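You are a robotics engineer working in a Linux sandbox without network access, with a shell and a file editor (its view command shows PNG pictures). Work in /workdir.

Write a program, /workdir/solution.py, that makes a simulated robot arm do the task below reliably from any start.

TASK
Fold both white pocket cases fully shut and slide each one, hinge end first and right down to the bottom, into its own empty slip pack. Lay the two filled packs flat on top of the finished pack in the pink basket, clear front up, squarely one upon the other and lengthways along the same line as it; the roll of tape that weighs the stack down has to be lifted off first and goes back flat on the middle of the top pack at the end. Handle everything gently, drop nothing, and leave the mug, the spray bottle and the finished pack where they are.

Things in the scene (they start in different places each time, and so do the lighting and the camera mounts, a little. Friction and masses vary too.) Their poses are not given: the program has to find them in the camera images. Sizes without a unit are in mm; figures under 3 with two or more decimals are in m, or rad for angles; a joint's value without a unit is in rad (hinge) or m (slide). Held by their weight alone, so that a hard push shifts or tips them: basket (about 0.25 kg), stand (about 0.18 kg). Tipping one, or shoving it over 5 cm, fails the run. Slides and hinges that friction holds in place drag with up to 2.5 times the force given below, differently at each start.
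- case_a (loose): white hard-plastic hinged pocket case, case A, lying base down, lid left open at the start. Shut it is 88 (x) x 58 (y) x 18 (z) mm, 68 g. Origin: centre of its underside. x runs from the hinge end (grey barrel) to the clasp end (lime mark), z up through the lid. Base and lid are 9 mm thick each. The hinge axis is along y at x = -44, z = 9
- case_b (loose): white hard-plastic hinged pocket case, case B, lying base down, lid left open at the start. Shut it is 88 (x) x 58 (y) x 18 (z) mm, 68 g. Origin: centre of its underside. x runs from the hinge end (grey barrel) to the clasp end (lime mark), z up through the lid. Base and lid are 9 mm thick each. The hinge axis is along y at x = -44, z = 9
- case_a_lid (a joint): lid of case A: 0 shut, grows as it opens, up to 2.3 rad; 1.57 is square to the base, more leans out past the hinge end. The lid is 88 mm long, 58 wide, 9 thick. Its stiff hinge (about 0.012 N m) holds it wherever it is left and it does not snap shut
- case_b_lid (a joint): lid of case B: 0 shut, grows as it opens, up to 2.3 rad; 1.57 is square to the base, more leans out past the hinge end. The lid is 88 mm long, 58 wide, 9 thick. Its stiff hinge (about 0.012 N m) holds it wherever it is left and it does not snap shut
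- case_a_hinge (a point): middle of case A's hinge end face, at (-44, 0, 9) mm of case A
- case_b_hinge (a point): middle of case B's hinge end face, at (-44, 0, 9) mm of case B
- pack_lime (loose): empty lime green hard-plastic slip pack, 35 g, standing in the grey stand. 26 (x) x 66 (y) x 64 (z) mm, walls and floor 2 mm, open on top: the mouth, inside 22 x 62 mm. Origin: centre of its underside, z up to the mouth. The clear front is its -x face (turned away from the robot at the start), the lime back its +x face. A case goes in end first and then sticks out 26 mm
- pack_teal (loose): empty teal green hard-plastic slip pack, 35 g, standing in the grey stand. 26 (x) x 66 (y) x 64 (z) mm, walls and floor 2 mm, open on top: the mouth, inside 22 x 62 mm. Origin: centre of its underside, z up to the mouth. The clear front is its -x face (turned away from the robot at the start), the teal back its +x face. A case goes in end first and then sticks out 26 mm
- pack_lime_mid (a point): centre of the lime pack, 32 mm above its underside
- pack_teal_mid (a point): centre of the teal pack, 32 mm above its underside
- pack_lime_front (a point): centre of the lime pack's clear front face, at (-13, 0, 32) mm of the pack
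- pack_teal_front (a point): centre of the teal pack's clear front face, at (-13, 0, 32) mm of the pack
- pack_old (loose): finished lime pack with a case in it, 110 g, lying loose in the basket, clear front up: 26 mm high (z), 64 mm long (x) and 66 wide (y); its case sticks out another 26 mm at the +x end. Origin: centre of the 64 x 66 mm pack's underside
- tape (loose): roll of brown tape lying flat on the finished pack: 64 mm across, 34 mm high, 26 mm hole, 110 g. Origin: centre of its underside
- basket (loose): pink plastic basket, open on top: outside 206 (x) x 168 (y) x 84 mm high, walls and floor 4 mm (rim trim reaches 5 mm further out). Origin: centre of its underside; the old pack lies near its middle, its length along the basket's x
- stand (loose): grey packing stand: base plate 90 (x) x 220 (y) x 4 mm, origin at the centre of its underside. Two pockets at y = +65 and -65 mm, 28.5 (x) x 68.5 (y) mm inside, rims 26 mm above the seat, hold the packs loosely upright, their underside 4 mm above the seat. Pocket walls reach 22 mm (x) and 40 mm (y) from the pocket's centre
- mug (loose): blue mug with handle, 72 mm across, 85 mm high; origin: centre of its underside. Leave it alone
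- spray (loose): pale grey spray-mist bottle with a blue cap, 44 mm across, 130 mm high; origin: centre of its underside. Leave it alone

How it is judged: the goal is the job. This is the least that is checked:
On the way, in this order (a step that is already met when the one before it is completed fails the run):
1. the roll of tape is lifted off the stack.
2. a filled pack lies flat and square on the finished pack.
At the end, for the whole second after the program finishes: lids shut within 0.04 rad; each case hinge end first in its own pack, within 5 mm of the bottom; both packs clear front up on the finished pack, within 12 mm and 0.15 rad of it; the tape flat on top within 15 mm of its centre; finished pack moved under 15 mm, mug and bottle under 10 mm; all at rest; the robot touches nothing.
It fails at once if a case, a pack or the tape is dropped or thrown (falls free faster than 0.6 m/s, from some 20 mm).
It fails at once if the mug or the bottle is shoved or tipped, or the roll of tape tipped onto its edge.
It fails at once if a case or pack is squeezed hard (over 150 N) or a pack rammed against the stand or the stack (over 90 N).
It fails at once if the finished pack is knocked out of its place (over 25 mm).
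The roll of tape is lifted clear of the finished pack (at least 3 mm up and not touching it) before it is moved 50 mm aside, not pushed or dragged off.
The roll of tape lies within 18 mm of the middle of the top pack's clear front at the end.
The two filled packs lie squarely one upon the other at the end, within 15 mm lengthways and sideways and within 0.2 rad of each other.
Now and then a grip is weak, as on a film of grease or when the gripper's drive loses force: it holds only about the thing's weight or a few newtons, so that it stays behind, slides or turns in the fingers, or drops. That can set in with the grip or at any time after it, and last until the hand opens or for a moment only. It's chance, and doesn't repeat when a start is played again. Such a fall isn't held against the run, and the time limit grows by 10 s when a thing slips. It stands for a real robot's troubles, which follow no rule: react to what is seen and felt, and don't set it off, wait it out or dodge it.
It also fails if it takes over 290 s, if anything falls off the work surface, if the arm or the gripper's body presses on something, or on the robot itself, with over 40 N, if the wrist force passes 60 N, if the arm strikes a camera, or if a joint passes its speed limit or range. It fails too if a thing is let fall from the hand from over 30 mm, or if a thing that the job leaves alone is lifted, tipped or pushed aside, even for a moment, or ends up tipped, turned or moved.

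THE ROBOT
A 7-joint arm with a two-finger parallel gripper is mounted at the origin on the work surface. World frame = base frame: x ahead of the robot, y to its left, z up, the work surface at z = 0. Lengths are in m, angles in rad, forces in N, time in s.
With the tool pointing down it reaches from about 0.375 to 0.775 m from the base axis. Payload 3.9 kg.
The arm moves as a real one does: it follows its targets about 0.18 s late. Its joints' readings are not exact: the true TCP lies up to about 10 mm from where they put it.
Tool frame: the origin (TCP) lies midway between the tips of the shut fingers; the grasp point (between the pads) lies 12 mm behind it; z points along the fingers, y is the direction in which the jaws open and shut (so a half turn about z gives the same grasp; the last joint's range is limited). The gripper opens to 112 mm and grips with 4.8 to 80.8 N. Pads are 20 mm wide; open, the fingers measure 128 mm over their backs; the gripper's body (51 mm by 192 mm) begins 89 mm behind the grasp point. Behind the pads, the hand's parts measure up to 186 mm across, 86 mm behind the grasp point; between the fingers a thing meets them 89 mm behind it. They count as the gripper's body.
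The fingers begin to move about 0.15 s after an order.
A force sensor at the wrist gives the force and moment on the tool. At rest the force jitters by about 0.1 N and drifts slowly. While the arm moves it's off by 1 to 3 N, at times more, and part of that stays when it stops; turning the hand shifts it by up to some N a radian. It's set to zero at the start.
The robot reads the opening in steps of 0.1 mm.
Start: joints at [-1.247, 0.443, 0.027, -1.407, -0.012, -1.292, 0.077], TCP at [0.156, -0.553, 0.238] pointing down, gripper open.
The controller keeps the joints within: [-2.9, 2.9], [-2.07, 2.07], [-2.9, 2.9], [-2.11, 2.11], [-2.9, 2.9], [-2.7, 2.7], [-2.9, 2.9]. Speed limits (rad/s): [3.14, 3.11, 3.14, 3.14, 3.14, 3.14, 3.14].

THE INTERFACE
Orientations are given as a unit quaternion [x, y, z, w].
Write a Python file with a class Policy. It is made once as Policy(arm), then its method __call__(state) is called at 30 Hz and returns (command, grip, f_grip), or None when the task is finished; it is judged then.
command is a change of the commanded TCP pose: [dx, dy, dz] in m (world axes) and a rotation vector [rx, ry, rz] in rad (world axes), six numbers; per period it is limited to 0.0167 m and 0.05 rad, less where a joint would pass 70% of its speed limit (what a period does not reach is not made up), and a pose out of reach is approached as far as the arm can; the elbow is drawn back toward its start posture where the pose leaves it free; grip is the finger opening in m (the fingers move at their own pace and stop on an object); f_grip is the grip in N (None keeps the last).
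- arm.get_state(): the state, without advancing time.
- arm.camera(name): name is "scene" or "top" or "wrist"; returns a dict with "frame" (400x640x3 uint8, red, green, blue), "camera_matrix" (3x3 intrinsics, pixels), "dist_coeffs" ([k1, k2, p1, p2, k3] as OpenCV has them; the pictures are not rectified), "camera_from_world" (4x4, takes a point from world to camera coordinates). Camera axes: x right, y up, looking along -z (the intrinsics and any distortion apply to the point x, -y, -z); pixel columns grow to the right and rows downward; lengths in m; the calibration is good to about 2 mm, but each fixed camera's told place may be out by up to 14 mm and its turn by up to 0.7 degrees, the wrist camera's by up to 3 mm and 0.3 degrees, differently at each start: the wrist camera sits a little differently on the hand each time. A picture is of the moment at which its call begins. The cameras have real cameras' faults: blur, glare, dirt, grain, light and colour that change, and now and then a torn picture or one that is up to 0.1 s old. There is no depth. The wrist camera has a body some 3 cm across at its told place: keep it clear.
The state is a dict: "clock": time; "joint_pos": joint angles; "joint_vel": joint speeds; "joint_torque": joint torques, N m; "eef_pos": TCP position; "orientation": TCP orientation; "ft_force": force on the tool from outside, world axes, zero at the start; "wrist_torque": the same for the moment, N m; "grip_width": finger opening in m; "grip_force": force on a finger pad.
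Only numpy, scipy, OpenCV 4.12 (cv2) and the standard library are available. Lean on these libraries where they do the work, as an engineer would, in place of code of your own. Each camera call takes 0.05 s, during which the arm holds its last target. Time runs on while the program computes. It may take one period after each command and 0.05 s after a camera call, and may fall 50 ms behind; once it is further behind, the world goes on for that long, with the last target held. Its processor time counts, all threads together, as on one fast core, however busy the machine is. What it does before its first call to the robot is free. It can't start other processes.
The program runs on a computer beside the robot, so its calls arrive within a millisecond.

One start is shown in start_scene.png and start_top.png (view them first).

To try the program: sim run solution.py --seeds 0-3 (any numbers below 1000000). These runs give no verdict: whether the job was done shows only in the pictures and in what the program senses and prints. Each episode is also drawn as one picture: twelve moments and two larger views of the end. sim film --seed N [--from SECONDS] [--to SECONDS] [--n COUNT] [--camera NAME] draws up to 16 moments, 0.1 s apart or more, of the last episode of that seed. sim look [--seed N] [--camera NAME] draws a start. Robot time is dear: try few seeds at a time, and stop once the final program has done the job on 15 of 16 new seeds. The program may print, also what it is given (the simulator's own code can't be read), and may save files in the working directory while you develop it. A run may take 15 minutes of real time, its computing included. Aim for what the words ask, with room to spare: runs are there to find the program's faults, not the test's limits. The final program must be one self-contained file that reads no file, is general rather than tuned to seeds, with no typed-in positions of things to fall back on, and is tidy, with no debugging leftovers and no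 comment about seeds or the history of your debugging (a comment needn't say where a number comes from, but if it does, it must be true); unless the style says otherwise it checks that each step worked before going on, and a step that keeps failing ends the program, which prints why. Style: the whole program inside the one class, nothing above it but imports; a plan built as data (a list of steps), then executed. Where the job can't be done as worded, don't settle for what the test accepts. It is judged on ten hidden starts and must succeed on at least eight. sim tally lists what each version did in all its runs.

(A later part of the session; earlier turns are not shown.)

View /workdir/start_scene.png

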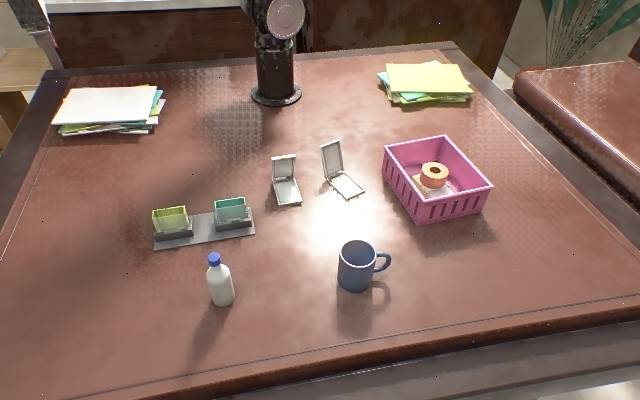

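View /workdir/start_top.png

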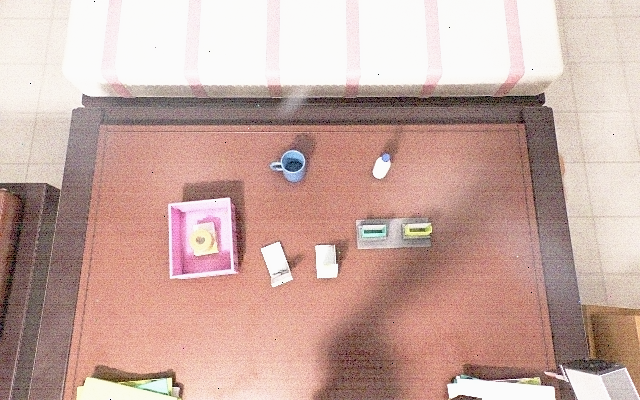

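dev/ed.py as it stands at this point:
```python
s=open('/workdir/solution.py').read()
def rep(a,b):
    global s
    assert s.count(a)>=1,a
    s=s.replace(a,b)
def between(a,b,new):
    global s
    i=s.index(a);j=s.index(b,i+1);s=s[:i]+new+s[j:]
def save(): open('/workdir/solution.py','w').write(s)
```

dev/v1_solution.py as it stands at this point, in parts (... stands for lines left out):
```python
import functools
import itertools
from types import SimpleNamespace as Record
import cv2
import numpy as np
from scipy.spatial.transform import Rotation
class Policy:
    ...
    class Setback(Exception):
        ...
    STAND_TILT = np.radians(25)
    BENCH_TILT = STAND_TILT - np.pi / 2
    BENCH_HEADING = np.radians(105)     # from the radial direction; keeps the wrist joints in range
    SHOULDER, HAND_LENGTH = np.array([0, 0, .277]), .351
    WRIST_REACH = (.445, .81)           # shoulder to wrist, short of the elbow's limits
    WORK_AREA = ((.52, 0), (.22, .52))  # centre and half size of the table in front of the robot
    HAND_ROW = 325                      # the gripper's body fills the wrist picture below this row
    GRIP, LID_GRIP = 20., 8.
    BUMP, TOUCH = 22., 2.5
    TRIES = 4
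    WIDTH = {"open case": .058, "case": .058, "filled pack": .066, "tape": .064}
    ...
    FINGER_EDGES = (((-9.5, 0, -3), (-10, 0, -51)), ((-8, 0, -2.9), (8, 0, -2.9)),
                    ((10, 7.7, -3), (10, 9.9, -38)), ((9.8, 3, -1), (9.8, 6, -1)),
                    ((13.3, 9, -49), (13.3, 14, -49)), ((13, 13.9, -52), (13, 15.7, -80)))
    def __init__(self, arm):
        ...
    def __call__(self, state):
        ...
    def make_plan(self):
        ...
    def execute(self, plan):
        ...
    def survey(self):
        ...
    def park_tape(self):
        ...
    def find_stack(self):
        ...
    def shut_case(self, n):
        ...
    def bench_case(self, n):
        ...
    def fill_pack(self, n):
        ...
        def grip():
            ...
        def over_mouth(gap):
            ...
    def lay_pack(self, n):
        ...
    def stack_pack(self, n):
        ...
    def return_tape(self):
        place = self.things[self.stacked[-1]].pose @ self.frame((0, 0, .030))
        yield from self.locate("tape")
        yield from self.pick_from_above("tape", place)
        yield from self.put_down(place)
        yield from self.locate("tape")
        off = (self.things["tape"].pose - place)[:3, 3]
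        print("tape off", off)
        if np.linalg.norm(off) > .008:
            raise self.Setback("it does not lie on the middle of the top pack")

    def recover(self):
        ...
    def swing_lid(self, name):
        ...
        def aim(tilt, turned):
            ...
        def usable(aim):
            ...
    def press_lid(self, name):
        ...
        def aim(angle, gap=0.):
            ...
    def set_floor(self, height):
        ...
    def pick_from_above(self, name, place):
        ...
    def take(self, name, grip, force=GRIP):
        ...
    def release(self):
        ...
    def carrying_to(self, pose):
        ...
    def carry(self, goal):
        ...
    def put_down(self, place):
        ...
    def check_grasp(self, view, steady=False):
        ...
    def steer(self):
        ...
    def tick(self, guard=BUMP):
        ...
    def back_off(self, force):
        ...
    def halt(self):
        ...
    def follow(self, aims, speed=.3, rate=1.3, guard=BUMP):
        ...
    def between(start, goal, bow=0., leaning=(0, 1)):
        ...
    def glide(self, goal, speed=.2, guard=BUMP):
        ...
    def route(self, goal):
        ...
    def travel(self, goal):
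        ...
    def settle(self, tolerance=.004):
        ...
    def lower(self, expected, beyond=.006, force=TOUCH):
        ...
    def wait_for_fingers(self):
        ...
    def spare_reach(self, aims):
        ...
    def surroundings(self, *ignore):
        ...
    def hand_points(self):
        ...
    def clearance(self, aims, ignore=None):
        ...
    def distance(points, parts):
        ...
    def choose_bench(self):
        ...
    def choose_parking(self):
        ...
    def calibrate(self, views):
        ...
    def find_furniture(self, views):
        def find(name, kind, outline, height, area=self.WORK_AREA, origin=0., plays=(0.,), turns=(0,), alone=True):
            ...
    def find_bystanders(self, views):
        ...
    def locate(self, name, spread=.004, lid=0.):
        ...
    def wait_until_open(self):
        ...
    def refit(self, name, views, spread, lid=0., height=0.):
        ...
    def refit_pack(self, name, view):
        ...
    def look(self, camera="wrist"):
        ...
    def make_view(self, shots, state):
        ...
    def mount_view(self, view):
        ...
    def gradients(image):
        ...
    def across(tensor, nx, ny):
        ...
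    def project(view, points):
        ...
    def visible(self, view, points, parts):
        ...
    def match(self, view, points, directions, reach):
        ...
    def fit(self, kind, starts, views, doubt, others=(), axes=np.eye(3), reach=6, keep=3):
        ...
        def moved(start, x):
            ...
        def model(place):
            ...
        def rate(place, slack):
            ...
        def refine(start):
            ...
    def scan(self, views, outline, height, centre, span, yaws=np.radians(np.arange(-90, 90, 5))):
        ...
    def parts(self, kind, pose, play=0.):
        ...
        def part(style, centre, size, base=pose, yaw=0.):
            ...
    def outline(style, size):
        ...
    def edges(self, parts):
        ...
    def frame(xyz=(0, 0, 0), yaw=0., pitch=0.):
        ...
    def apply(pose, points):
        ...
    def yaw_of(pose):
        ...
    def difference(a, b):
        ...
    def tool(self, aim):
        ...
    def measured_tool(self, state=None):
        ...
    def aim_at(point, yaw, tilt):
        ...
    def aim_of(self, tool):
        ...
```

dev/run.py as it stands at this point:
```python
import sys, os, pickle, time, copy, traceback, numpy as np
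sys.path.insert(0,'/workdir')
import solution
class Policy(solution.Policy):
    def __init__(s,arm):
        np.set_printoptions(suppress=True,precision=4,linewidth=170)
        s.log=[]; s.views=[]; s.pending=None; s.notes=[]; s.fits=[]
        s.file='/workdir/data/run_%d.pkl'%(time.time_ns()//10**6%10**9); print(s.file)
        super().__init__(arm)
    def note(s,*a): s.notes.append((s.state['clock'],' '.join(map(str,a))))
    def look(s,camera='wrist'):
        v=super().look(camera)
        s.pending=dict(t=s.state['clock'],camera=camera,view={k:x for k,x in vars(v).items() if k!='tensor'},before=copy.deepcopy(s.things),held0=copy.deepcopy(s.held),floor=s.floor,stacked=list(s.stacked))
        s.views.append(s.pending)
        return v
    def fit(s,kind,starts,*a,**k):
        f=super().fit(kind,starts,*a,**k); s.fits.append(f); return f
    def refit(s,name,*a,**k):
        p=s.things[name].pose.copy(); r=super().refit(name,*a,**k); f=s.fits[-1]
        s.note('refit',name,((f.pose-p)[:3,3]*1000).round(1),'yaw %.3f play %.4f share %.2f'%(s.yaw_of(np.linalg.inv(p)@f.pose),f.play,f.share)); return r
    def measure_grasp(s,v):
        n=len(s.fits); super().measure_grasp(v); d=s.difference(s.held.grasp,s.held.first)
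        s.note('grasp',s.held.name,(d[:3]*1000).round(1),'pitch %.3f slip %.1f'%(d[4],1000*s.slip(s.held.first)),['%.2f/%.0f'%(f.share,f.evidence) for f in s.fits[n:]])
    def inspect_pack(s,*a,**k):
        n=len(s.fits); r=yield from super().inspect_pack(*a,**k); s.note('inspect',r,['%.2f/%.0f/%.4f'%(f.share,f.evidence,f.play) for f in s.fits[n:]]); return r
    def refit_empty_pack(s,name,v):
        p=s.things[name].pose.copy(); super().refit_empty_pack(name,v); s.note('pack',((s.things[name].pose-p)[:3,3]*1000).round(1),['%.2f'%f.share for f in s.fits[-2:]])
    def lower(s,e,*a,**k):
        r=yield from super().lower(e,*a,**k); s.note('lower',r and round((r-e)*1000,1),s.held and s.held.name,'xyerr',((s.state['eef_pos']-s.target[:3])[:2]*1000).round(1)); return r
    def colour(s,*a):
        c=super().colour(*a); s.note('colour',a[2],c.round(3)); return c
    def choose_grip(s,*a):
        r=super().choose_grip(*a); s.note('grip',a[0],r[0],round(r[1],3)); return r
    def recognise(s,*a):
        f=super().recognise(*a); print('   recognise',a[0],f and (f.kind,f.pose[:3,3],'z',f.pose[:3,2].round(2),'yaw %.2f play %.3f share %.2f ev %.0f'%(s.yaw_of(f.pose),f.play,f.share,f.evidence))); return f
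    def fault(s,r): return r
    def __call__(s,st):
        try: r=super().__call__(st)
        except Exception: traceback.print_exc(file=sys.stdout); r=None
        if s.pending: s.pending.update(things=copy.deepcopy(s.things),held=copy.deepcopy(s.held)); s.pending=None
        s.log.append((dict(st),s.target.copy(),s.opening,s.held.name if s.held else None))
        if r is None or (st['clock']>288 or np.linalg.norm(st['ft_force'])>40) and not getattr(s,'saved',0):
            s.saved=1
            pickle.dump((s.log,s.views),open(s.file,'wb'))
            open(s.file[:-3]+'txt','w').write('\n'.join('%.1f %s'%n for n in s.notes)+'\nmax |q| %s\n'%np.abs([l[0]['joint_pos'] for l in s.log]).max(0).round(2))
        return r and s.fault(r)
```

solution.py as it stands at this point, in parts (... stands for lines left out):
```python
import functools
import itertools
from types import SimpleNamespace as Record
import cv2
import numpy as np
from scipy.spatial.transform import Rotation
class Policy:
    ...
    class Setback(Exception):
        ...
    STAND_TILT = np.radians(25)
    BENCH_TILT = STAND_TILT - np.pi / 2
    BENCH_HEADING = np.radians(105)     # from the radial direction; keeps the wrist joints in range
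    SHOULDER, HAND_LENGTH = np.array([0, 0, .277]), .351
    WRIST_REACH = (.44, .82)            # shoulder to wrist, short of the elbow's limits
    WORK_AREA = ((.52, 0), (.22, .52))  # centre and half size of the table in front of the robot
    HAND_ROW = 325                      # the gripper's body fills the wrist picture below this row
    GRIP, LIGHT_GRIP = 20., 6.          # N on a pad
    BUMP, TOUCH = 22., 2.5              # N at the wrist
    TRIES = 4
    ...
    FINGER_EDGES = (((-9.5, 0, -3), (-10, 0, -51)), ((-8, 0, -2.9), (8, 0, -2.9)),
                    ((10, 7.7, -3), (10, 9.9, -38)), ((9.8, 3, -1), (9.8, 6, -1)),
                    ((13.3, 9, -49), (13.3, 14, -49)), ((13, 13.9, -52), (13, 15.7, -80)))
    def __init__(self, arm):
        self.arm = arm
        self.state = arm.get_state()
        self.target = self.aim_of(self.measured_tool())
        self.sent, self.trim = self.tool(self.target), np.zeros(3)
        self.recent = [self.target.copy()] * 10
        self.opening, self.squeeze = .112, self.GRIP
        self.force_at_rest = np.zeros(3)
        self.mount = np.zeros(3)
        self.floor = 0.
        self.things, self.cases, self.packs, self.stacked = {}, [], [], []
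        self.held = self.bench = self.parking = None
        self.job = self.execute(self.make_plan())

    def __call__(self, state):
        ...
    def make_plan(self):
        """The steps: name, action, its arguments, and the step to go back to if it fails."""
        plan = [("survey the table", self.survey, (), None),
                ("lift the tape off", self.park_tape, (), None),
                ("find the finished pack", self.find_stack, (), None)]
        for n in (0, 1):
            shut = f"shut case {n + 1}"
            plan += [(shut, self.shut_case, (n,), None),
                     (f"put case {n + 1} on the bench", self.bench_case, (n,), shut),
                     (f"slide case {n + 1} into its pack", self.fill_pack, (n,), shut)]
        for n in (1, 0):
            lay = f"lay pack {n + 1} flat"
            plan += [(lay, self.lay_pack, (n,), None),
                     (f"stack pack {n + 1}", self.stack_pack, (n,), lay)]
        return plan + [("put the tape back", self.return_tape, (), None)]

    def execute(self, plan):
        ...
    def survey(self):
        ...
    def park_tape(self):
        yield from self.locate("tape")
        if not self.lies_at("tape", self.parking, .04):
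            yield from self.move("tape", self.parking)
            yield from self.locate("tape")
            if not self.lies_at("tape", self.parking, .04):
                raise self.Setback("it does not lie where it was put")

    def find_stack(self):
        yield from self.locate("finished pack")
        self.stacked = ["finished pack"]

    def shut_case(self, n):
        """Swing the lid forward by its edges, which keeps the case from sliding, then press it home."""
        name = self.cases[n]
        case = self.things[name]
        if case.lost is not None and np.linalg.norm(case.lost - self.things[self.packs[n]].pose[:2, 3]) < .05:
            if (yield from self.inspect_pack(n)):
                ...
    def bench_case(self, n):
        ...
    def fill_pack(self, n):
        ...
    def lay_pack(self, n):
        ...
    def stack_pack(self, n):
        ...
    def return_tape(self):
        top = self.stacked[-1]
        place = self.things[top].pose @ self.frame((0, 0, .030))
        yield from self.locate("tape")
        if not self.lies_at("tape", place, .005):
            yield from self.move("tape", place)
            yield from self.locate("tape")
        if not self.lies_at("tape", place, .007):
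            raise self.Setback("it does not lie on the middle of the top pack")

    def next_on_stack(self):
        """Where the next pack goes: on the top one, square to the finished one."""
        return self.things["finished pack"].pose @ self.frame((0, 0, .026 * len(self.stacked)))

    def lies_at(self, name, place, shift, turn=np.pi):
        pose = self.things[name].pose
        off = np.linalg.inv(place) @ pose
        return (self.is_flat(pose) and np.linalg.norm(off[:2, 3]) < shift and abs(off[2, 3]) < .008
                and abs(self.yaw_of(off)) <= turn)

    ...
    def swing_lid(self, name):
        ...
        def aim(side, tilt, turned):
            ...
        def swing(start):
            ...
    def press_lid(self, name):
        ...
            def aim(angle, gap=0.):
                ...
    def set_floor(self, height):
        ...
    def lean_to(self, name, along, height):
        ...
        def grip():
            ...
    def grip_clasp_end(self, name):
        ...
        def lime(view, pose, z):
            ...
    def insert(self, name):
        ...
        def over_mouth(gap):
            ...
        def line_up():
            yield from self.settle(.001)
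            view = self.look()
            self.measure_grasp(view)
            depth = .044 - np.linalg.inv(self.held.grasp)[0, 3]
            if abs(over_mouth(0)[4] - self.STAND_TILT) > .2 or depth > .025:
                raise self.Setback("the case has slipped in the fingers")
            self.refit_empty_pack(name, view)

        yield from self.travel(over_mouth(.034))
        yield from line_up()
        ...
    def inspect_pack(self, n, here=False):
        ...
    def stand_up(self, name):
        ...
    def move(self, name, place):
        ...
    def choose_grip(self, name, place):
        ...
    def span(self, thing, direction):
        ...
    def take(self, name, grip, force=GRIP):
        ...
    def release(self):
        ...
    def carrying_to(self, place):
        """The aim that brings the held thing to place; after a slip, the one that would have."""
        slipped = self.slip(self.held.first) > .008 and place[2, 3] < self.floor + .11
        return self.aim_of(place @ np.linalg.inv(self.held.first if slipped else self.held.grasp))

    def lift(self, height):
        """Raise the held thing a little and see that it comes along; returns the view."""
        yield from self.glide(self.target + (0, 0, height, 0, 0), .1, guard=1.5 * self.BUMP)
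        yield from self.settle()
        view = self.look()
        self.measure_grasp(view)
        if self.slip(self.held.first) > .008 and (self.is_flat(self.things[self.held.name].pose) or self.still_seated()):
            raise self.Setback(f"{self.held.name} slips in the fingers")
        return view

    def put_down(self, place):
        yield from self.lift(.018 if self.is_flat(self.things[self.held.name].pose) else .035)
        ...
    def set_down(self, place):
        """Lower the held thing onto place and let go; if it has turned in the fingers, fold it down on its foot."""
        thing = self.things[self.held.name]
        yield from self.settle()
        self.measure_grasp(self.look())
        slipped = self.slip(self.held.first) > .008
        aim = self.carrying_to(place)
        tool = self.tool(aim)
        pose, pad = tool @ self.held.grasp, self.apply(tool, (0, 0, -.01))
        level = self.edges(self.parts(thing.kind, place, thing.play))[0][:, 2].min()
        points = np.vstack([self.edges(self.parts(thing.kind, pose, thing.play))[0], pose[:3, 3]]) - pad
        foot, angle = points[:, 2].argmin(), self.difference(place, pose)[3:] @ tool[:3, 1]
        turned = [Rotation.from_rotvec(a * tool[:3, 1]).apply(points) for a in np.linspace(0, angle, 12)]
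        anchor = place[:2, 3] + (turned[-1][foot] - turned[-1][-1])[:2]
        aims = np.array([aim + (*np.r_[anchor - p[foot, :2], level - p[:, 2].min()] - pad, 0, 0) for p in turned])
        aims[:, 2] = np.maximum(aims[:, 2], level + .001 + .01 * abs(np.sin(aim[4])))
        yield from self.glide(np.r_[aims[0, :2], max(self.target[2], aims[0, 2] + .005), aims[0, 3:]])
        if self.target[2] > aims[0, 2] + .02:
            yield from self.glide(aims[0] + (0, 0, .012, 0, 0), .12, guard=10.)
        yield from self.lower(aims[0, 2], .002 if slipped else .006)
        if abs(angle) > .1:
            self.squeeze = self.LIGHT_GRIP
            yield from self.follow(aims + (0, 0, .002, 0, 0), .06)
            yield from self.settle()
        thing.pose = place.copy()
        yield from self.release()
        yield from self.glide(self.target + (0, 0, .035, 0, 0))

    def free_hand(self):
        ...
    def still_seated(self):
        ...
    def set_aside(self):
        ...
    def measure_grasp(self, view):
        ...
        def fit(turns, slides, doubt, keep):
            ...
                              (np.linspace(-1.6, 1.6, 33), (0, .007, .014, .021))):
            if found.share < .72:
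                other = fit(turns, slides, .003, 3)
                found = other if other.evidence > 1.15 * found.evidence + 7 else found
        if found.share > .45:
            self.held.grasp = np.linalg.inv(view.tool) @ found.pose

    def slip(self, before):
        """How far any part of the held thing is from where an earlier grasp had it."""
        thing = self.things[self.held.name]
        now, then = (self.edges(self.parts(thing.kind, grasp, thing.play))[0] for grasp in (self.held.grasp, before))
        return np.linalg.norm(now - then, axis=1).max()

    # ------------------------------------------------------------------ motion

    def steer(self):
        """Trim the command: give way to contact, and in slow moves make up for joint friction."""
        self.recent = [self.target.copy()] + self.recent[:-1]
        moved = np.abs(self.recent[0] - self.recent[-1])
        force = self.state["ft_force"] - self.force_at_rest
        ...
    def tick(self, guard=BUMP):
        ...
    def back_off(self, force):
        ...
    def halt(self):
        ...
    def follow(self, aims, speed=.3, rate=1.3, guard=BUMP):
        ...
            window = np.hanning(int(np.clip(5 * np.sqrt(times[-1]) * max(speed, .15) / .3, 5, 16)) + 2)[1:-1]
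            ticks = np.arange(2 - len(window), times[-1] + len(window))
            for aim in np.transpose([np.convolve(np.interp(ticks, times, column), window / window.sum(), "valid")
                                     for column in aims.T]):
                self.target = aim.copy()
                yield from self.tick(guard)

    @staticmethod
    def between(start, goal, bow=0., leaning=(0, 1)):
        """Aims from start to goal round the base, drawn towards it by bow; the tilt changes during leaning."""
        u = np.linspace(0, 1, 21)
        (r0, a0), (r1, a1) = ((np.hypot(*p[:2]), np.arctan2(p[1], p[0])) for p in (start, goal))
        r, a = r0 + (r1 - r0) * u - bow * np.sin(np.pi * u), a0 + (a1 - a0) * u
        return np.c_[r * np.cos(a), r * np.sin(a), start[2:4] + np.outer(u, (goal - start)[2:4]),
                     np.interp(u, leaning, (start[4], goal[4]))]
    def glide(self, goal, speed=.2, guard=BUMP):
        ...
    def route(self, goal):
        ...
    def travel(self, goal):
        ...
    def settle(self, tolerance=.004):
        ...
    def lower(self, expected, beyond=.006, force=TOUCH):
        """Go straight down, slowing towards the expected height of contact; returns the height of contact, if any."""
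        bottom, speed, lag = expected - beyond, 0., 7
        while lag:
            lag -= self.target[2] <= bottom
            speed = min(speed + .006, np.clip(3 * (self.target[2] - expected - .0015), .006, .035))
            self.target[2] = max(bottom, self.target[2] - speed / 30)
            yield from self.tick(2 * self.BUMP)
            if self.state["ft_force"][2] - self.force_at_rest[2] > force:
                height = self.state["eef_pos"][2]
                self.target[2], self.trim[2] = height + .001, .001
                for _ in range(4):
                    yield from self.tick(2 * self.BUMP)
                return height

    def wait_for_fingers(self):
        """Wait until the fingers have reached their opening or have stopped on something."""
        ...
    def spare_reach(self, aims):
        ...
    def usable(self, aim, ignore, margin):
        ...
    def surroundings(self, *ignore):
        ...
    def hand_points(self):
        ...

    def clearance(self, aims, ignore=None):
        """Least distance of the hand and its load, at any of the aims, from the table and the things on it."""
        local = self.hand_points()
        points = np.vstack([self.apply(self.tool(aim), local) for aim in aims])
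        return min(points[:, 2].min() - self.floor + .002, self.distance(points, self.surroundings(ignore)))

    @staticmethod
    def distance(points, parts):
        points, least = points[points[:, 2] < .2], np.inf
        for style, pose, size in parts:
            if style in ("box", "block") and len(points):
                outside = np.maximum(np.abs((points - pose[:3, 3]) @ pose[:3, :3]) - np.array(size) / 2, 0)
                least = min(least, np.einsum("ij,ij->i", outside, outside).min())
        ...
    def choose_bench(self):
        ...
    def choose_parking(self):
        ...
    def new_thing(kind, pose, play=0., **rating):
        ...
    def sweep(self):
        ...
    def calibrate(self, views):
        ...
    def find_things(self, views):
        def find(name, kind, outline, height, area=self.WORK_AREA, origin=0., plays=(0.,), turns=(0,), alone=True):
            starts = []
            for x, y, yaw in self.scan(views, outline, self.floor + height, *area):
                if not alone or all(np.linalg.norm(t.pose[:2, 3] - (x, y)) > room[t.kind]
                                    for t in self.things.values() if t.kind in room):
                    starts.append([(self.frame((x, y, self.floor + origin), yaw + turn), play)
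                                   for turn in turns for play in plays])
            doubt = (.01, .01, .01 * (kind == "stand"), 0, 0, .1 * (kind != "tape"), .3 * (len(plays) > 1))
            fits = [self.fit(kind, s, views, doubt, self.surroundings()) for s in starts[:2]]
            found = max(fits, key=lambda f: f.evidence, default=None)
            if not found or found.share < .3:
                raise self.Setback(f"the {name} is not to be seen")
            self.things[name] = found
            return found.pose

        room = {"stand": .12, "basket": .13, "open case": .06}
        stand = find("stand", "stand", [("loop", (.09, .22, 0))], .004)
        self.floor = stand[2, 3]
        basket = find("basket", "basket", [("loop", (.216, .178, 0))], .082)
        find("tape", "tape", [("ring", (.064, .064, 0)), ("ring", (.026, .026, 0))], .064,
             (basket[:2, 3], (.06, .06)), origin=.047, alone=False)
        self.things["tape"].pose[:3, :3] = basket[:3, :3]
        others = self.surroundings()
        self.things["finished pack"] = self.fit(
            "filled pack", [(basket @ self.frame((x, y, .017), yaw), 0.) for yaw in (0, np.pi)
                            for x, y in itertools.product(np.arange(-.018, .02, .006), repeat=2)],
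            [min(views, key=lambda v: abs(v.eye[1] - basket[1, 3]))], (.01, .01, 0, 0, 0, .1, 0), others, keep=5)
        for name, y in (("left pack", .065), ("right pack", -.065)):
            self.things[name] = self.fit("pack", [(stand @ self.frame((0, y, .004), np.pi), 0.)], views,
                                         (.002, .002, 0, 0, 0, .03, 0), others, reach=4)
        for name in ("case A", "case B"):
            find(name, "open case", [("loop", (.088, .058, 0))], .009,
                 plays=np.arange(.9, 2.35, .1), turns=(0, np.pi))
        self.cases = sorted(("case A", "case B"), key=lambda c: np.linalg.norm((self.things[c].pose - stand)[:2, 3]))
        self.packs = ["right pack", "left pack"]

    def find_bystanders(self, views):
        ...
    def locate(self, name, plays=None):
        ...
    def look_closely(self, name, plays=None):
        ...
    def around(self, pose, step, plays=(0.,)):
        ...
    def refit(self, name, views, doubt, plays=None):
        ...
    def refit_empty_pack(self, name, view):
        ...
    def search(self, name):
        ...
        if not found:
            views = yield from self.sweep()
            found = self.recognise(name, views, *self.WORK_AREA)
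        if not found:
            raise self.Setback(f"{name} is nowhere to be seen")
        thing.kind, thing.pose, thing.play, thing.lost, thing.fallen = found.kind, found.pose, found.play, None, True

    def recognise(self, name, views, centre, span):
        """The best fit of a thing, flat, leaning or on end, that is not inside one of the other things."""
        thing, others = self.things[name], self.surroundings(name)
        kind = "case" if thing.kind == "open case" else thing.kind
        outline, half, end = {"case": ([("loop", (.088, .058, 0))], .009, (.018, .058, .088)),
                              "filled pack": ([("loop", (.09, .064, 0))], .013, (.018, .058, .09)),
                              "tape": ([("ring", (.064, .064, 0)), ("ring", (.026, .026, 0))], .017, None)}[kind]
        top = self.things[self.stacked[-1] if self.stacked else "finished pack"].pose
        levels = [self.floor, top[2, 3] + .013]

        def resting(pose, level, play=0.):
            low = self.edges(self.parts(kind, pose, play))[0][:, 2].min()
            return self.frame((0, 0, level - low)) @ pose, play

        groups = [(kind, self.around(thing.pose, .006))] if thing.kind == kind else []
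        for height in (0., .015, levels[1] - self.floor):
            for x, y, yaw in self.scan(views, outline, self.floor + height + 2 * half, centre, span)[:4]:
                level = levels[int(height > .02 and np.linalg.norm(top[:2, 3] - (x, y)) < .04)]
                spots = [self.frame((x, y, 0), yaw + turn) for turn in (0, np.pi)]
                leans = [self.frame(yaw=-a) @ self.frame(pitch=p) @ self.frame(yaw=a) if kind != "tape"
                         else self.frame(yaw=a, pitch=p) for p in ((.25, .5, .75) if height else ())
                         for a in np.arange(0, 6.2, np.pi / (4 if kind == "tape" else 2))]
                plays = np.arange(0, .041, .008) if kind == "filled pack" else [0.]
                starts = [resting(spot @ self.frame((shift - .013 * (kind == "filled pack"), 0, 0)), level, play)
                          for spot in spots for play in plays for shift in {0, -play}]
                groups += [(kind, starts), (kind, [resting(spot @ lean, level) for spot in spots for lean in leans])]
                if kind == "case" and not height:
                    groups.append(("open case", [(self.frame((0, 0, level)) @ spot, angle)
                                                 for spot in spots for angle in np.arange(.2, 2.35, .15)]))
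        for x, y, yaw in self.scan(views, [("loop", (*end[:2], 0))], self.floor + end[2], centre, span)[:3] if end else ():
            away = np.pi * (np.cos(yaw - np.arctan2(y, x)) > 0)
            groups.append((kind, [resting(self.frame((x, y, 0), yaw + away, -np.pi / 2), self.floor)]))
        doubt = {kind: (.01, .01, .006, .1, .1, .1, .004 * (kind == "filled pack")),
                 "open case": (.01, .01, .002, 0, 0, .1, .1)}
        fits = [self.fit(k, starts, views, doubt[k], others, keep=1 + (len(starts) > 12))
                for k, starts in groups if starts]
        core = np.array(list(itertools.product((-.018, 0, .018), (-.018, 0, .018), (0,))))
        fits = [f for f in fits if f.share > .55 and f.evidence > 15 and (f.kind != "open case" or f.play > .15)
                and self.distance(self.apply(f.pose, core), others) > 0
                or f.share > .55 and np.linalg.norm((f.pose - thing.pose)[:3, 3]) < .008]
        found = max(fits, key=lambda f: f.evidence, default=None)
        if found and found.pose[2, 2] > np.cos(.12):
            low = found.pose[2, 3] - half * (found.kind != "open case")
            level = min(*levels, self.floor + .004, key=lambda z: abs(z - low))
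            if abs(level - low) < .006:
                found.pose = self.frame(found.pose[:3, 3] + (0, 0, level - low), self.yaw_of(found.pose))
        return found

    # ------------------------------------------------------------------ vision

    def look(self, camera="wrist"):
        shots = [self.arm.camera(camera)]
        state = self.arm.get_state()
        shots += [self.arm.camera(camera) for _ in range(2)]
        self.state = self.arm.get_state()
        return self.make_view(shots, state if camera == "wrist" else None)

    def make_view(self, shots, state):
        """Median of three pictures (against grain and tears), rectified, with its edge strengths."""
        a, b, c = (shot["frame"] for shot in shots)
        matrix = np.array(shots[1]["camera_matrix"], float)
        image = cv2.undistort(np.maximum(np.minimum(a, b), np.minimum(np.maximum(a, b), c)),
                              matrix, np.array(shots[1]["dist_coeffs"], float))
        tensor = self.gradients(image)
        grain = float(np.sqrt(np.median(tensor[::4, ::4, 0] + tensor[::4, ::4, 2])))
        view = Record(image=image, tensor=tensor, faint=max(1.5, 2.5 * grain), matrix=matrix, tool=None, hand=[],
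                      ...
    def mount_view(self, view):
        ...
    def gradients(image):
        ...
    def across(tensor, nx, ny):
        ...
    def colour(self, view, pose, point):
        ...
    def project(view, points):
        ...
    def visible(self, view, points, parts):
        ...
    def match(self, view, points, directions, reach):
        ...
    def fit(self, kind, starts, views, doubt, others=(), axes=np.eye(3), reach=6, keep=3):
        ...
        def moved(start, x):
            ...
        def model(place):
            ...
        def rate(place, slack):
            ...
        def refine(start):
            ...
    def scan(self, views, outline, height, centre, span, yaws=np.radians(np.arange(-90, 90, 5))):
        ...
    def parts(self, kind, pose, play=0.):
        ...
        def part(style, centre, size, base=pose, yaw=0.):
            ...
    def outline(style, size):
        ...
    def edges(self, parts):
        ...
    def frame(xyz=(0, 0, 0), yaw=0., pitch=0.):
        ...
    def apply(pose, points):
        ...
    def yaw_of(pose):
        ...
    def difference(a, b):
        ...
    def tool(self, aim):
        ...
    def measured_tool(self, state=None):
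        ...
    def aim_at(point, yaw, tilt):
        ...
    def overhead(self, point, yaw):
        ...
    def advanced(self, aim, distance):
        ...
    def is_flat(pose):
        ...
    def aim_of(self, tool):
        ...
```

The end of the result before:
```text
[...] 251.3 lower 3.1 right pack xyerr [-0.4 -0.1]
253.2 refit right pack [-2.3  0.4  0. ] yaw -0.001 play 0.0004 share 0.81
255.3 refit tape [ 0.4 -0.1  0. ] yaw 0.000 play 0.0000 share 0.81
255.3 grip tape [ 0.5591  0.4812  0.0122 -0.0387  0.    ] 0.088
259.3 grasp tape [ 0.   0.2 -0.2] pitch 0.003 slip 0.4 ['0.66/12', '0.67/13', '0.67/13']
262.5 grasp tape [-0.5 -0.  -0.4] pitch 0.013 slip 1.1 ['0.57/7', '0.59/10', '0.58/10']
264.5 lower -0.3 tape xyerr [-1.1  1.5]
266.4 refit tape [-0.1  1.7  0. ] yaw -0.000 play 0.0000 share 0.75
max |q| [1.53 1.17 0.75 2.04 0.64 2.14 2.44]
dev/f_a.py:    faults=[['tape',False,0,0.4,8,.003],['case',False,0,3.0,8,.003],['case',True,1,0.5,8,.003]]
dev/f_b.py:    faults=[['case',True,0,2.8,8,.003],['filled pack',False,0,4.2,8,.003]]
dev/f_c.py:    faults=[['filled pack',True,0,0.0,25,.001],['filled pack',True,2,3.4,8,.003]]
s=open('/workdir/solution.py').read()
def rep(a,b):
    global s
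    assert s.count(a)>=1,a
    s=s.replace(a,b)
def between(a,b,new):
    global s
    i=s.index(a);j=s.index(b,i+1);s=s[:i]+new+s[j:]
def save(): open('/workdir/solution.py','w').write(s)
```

```bash
cd /workdir && cp solution.py dev/v2_solution.py && python - <<'EOF'
import sys; sys.path.insert(0,'dev')
import ed
from ed import *
rep('''                self.target[2], self.trim[2] = height + .001, .001
                for _ in range(4):
                    yield from self.tick(2 * self.BUMP)
                return height
''','''                self.target[2], self.trim[2] = height + .001, .001
                for count in range(12):
                    yield from self.tick(2 * self.BUMP)
                    if count >= 3 and self.state["ft_force"][2] - self.force_at_rest[2] < 10:
                        break
                return height
''')
rep("np.clip(3 * (self.target[2] - expected - .0015), .006, .035)","np.clip(3 * (self.target[2] - expected - .0015), .005, .035)")
rep('''        self.measure_grasp(view)
        if self.slip(self.held.first) > .008 and (self.is_flat(self.things[self.held.name].pose) or self.still_seated()):
            raise self.Setback(f"{self.held.name} slips in the fingers")
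        return view
''','''        self.measure_grasp(view)
        if self.is_flat(self.things[self.held.name].pose) or self.still_seated():
            if self.has_slipped():
                raise self.Setback(f"{self.held.name} slips in the fingers")
            if self.state["grip_force"] < self.squeeze / 2:
                raise self.Setback(f"the grip on {self.held.name} is weak")
        return view
''')
rep("slipped = self.slip(self.held.first) > .008 and place","slipped = self.has_slipped() and place")
rep('''        slipped = self.slip(self.held.first) > .008
        aim =''','''        aim =''')
rep(".002 if slipped else .006",".002 if self.has_slipped() else .006")
between("    def slip(self, before):","    # ------------------------------------------------------------------ motion",'''    def has_slipped(self):
        """Whether any part of the held thing is well away from where it was when the fingers closed."""
        thing = self.things[self.held.name]
        now, then = (self.points_of(thing.kind, grasp, thing.play) for grasp in (self.held.grasp, self.held.first))
        return np.linalg.norm(now - then, axis=1).max() > .008

''')
between("    def recognise(self","    # ------------------------------------------------------------------ vision",'''    def recognise(self, name, views, centre, span):
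        """The best fit of a stray thing that is at rest there and not inside one of the other things."""
        thing, others = self.things[name], self.surroundings(name)
        core = np.array(list(itertools.product((-.018, 0, .018), (-.018, 0, .018), (0,))))

        def fit(kind, starts):
            lean, rise = (0, .002) if self.is_flat(starts[0][0]) else (.1, .006)
            play = {"open case": .1, "filled pack": .004}.get(kind, 0)
            return self.fit(kind, starts, views, (.01, .01, rise, lean, lean, .1, play), others,
                            keep=1 + (len(starts) > 12))

        def likely(found):
            if found.share < .55 or found.kind == "open case" and found.play < .15:
                return False
            stayed = np.linalg.norm((found.pose - thing.pose)[:3, 3]) < .008
            propped = self.distance(self.points_of(found.kind, found.pose, found.play), others) < .008
            return stayed or (found.evidence > 15 and self.distance(self.apply(found.pose, core), others) > 0
                              and (propped or np.abs(found.pose[2, :3]).max() > .99))

        fits = filter(likely, itertools.starmap(fit, self.guesses(thing, views, centre, span)))
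        found = max(fits, key=lambda f: f.evidence * (1 + .15 * self.is_flat(f.pose)), default=None)
        if found and found.pose[2, 2] > np.cos(.12):
            flat = self.frame(found.pose[:3, 3], self.yaw_of(found.pose))
            low = self.points_of(found.kind, flat, found.play)[:, 2].min()
            gap = min((level - low for level in (self.floor, self.floor + .004, self.stack_top()[2])), key=abs)
            if abs(gap) < .006:
                found.pose = self.frame((0, 0, gap)) @ flat
        return found

    def guesses(self, thing, views, centre, span):
        """Groups of starts for fitting a stray thing: where it was, and flat, open, leaning or on end."""
        kind = "case" if thing.kind == "open case" else thing.kind
        pack, top = kind == "filled pack", self.stack_top()
        outline, thickness = {"case": ([("loop", (.088, .058, 0))], .018),
                              "filled pack": ([("loop", (.09, .064, 0))], .026),
                              "tape": (self.TAPE_RINGS, .034)}[kind]
        leans = [self.frame(yaw=-a) @ self.frame(pitch=p) @ self.frame(yaw=a) for p in (.25, .5, .75)
                 for a in np.arange(0, 6.2, np.pi / 2)] if kind != "tape" else [
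            self.frame(yaw=a, pitch=p) for p in (.25, .5, .75) for a in np.arange(0, 3.1, np.pi / 4)]

        def resting(pose, level, play=0.):
            return self.frame((0, 0, level - self.points_of(kind, pose, play)[:, 2].min())) @ pose, play

        yield thing.kind, self.around(thing.pose, .006, [thing.play])
        for height in (self.floor, self.floor + .015, top[2]):
            for x, y, yaw in self.scan(views, outline, height + thickness, centre, span)[:4]:
                level = top[2] if height == top[2] and np.linalg.norm(top[:2] - (x, y)) < .04 else self.floor
                spots = [self.frame((x, y, 0), yaw + turn) for turn in (0, np.pi)]
                yield kind, [resting(spot @ self.frame((shift - .013 * pack, 0, 0)), level, play) for spot in spots
                             for play in np.arange(0, .001 + .04 * pack, .008) for shift in {0, -play}]
                if height > self.floor:
                    yield kind, [resting(spot @ lean, level) for spot in spots for lean in leans]
                elif kind == "case":
                    yield "open case", [(self.frame((0, 0, level)) @ spot, angle)
                                        for spot in spots for angle in np.arange(.2, 2.35, .15)]
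        if kind != "tape":
            for x, y, yaw in self.scan(views, [("loop", (.018, .058, 0))], self.floor + .089, centre, span)[:3]:
                away = np.pi * (np.cos(yaw - np.arctan2(y, x)) > 0)
                yield kind, [resting(self.frame((x, y, 0), yaw + away, -np.pi / 2), self.floor)]

''')
rep('''    def lies_at(self''','''    def stack_top(self):
        """The middle of the top pack's upper face."""
        return self.apply(self.things[self.stacked[-1]].pose, (0, 0, .013))

    def lies_at(self''')
rep('''        self.things, self.cases, self.packs, self.stacked = {}, [], [], []
''','''        self.things, self.cases = {}, []
        self.packs, self.stacked = ["right pack", "left pack"], ["finished pack"]
''')
rep('''        self.packs = ["right pack", "left pack"]
''','')
rep('''    def find_stack(self):
        yield from self.locate("finished pack")
        self.stacked = ["finished pack"]

''','')
rep('''("find the finished pack", self.find_stack, (), None)''','''("find the finished pack", self.locate, ("finished pack",), None)''')
rep('''        top = self.stacked[-1]
        place = self.things[top].pose @ self.frame((0, 0, .030))
''','''        place = self.things[self.stacked[-1]].pose @ self.frame((0, 0, .030))
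''')
rep('''    TRIES = 4
''','''    TRIES = 4
    TAPE_RINGS = (("ring", (.064, .064, 0)), ("ring", (.026, .026, 0)))
''')
rep('''        find("tape", "tape", [("ring", (.064, .064, 0)), ("ring", (.026, .026, 0))], .064,
             (basket[:2, 3], (.06, .06)), origin=.047, alone=False)
''','''        find("tape", "tape", self.TAPE_RINGS, .064, (basket[:2, 3], (.06, .06)), origin=.047, alone=False)
''')
import re
s=ed.s
# points_of helper
n=0
def sub(m):
    global n; n+=1
    return 'self.points_of('+m.group(1)+')'
s=re.sub(r'self\.edges\(self\.parts\(((?:[^()]|\((?:[^()]|\((?:[^()]|\([^()]*\))*\))*\))*)\)\)\[0\]',sub,s)
print(n)
ed.s=s
rep('''    @staticmethod
    def frame(xyz''','''    def points_of(self, kind, pose, play=0.):
        return self.edges(self.parts(kind, pose, play))[0]

    @staticmethod
    def frame(xyz''')
rep("for a in np.arange(0, 3.1, np.pi / 4)]","for a in np.arange(0, 3.1, np.pi / 4)]")
save()
EOF
grep -n "points_of\|edges(" solution.py | cut -c1-150; awk 'length>120' solution.py; python -c "import solution"
```

```text
8
417:        reach = self.points_of(thing.kind, thing.pose, thing.play) @ direction
488:        level = self.points_of(thing.kind, place, thing.play)[:, 2].min()
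489:        points = np.vstack([self.points_of(thing.kind, pose, thing.play), pose[:3, 3]]) - pad
567:        now, then = (self.points_of(thing.kind, grasp, thing.play) for grasp in (self.held.grasp, self.held.first))
730:        points = self.points_of("hand outline", np.eye(4), round(opening, 3))[::3]
733:            points = np.vstack([points, self.points_of(thing.kind, self.held.grasp, thing.play)[::3]])
754:        load = self.points_of("filled pack", self.frame((.04, 0, .013), np.pi))[::5]
871:        top = self.points_of(thing.kind, thing.pose, thing.play)[:, 2].max()
952:            propped = self.distance(self.points_of(found.kind, found.pose, found.play), others) < .008
960:            low = self.points_of(found.kind, flat, found.play)[:, 2].min()
978:            return self.frame((0, 0, level - self.points_of(kind, pose, play)[:, 2].min())) @ pose, play
1099:            points, directions = self.edges(parts)
1116:                points, directions = self.edges(self.parts(kind, *moved(start, x)))
1117:                nudged = np.array([self.points_of(kind, *moved(start, x + 1e-4 * np.eye(7)[k]))
1136:        points, directions = self.edges([(style, np.eye(4), size) for style, size in outline])
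1229:    def edges(self, parts):
1234:    def points_of(self, kind, pose, play=0.):
1235:        return self.edges(self.parts(kind, pose, play))[0]
```

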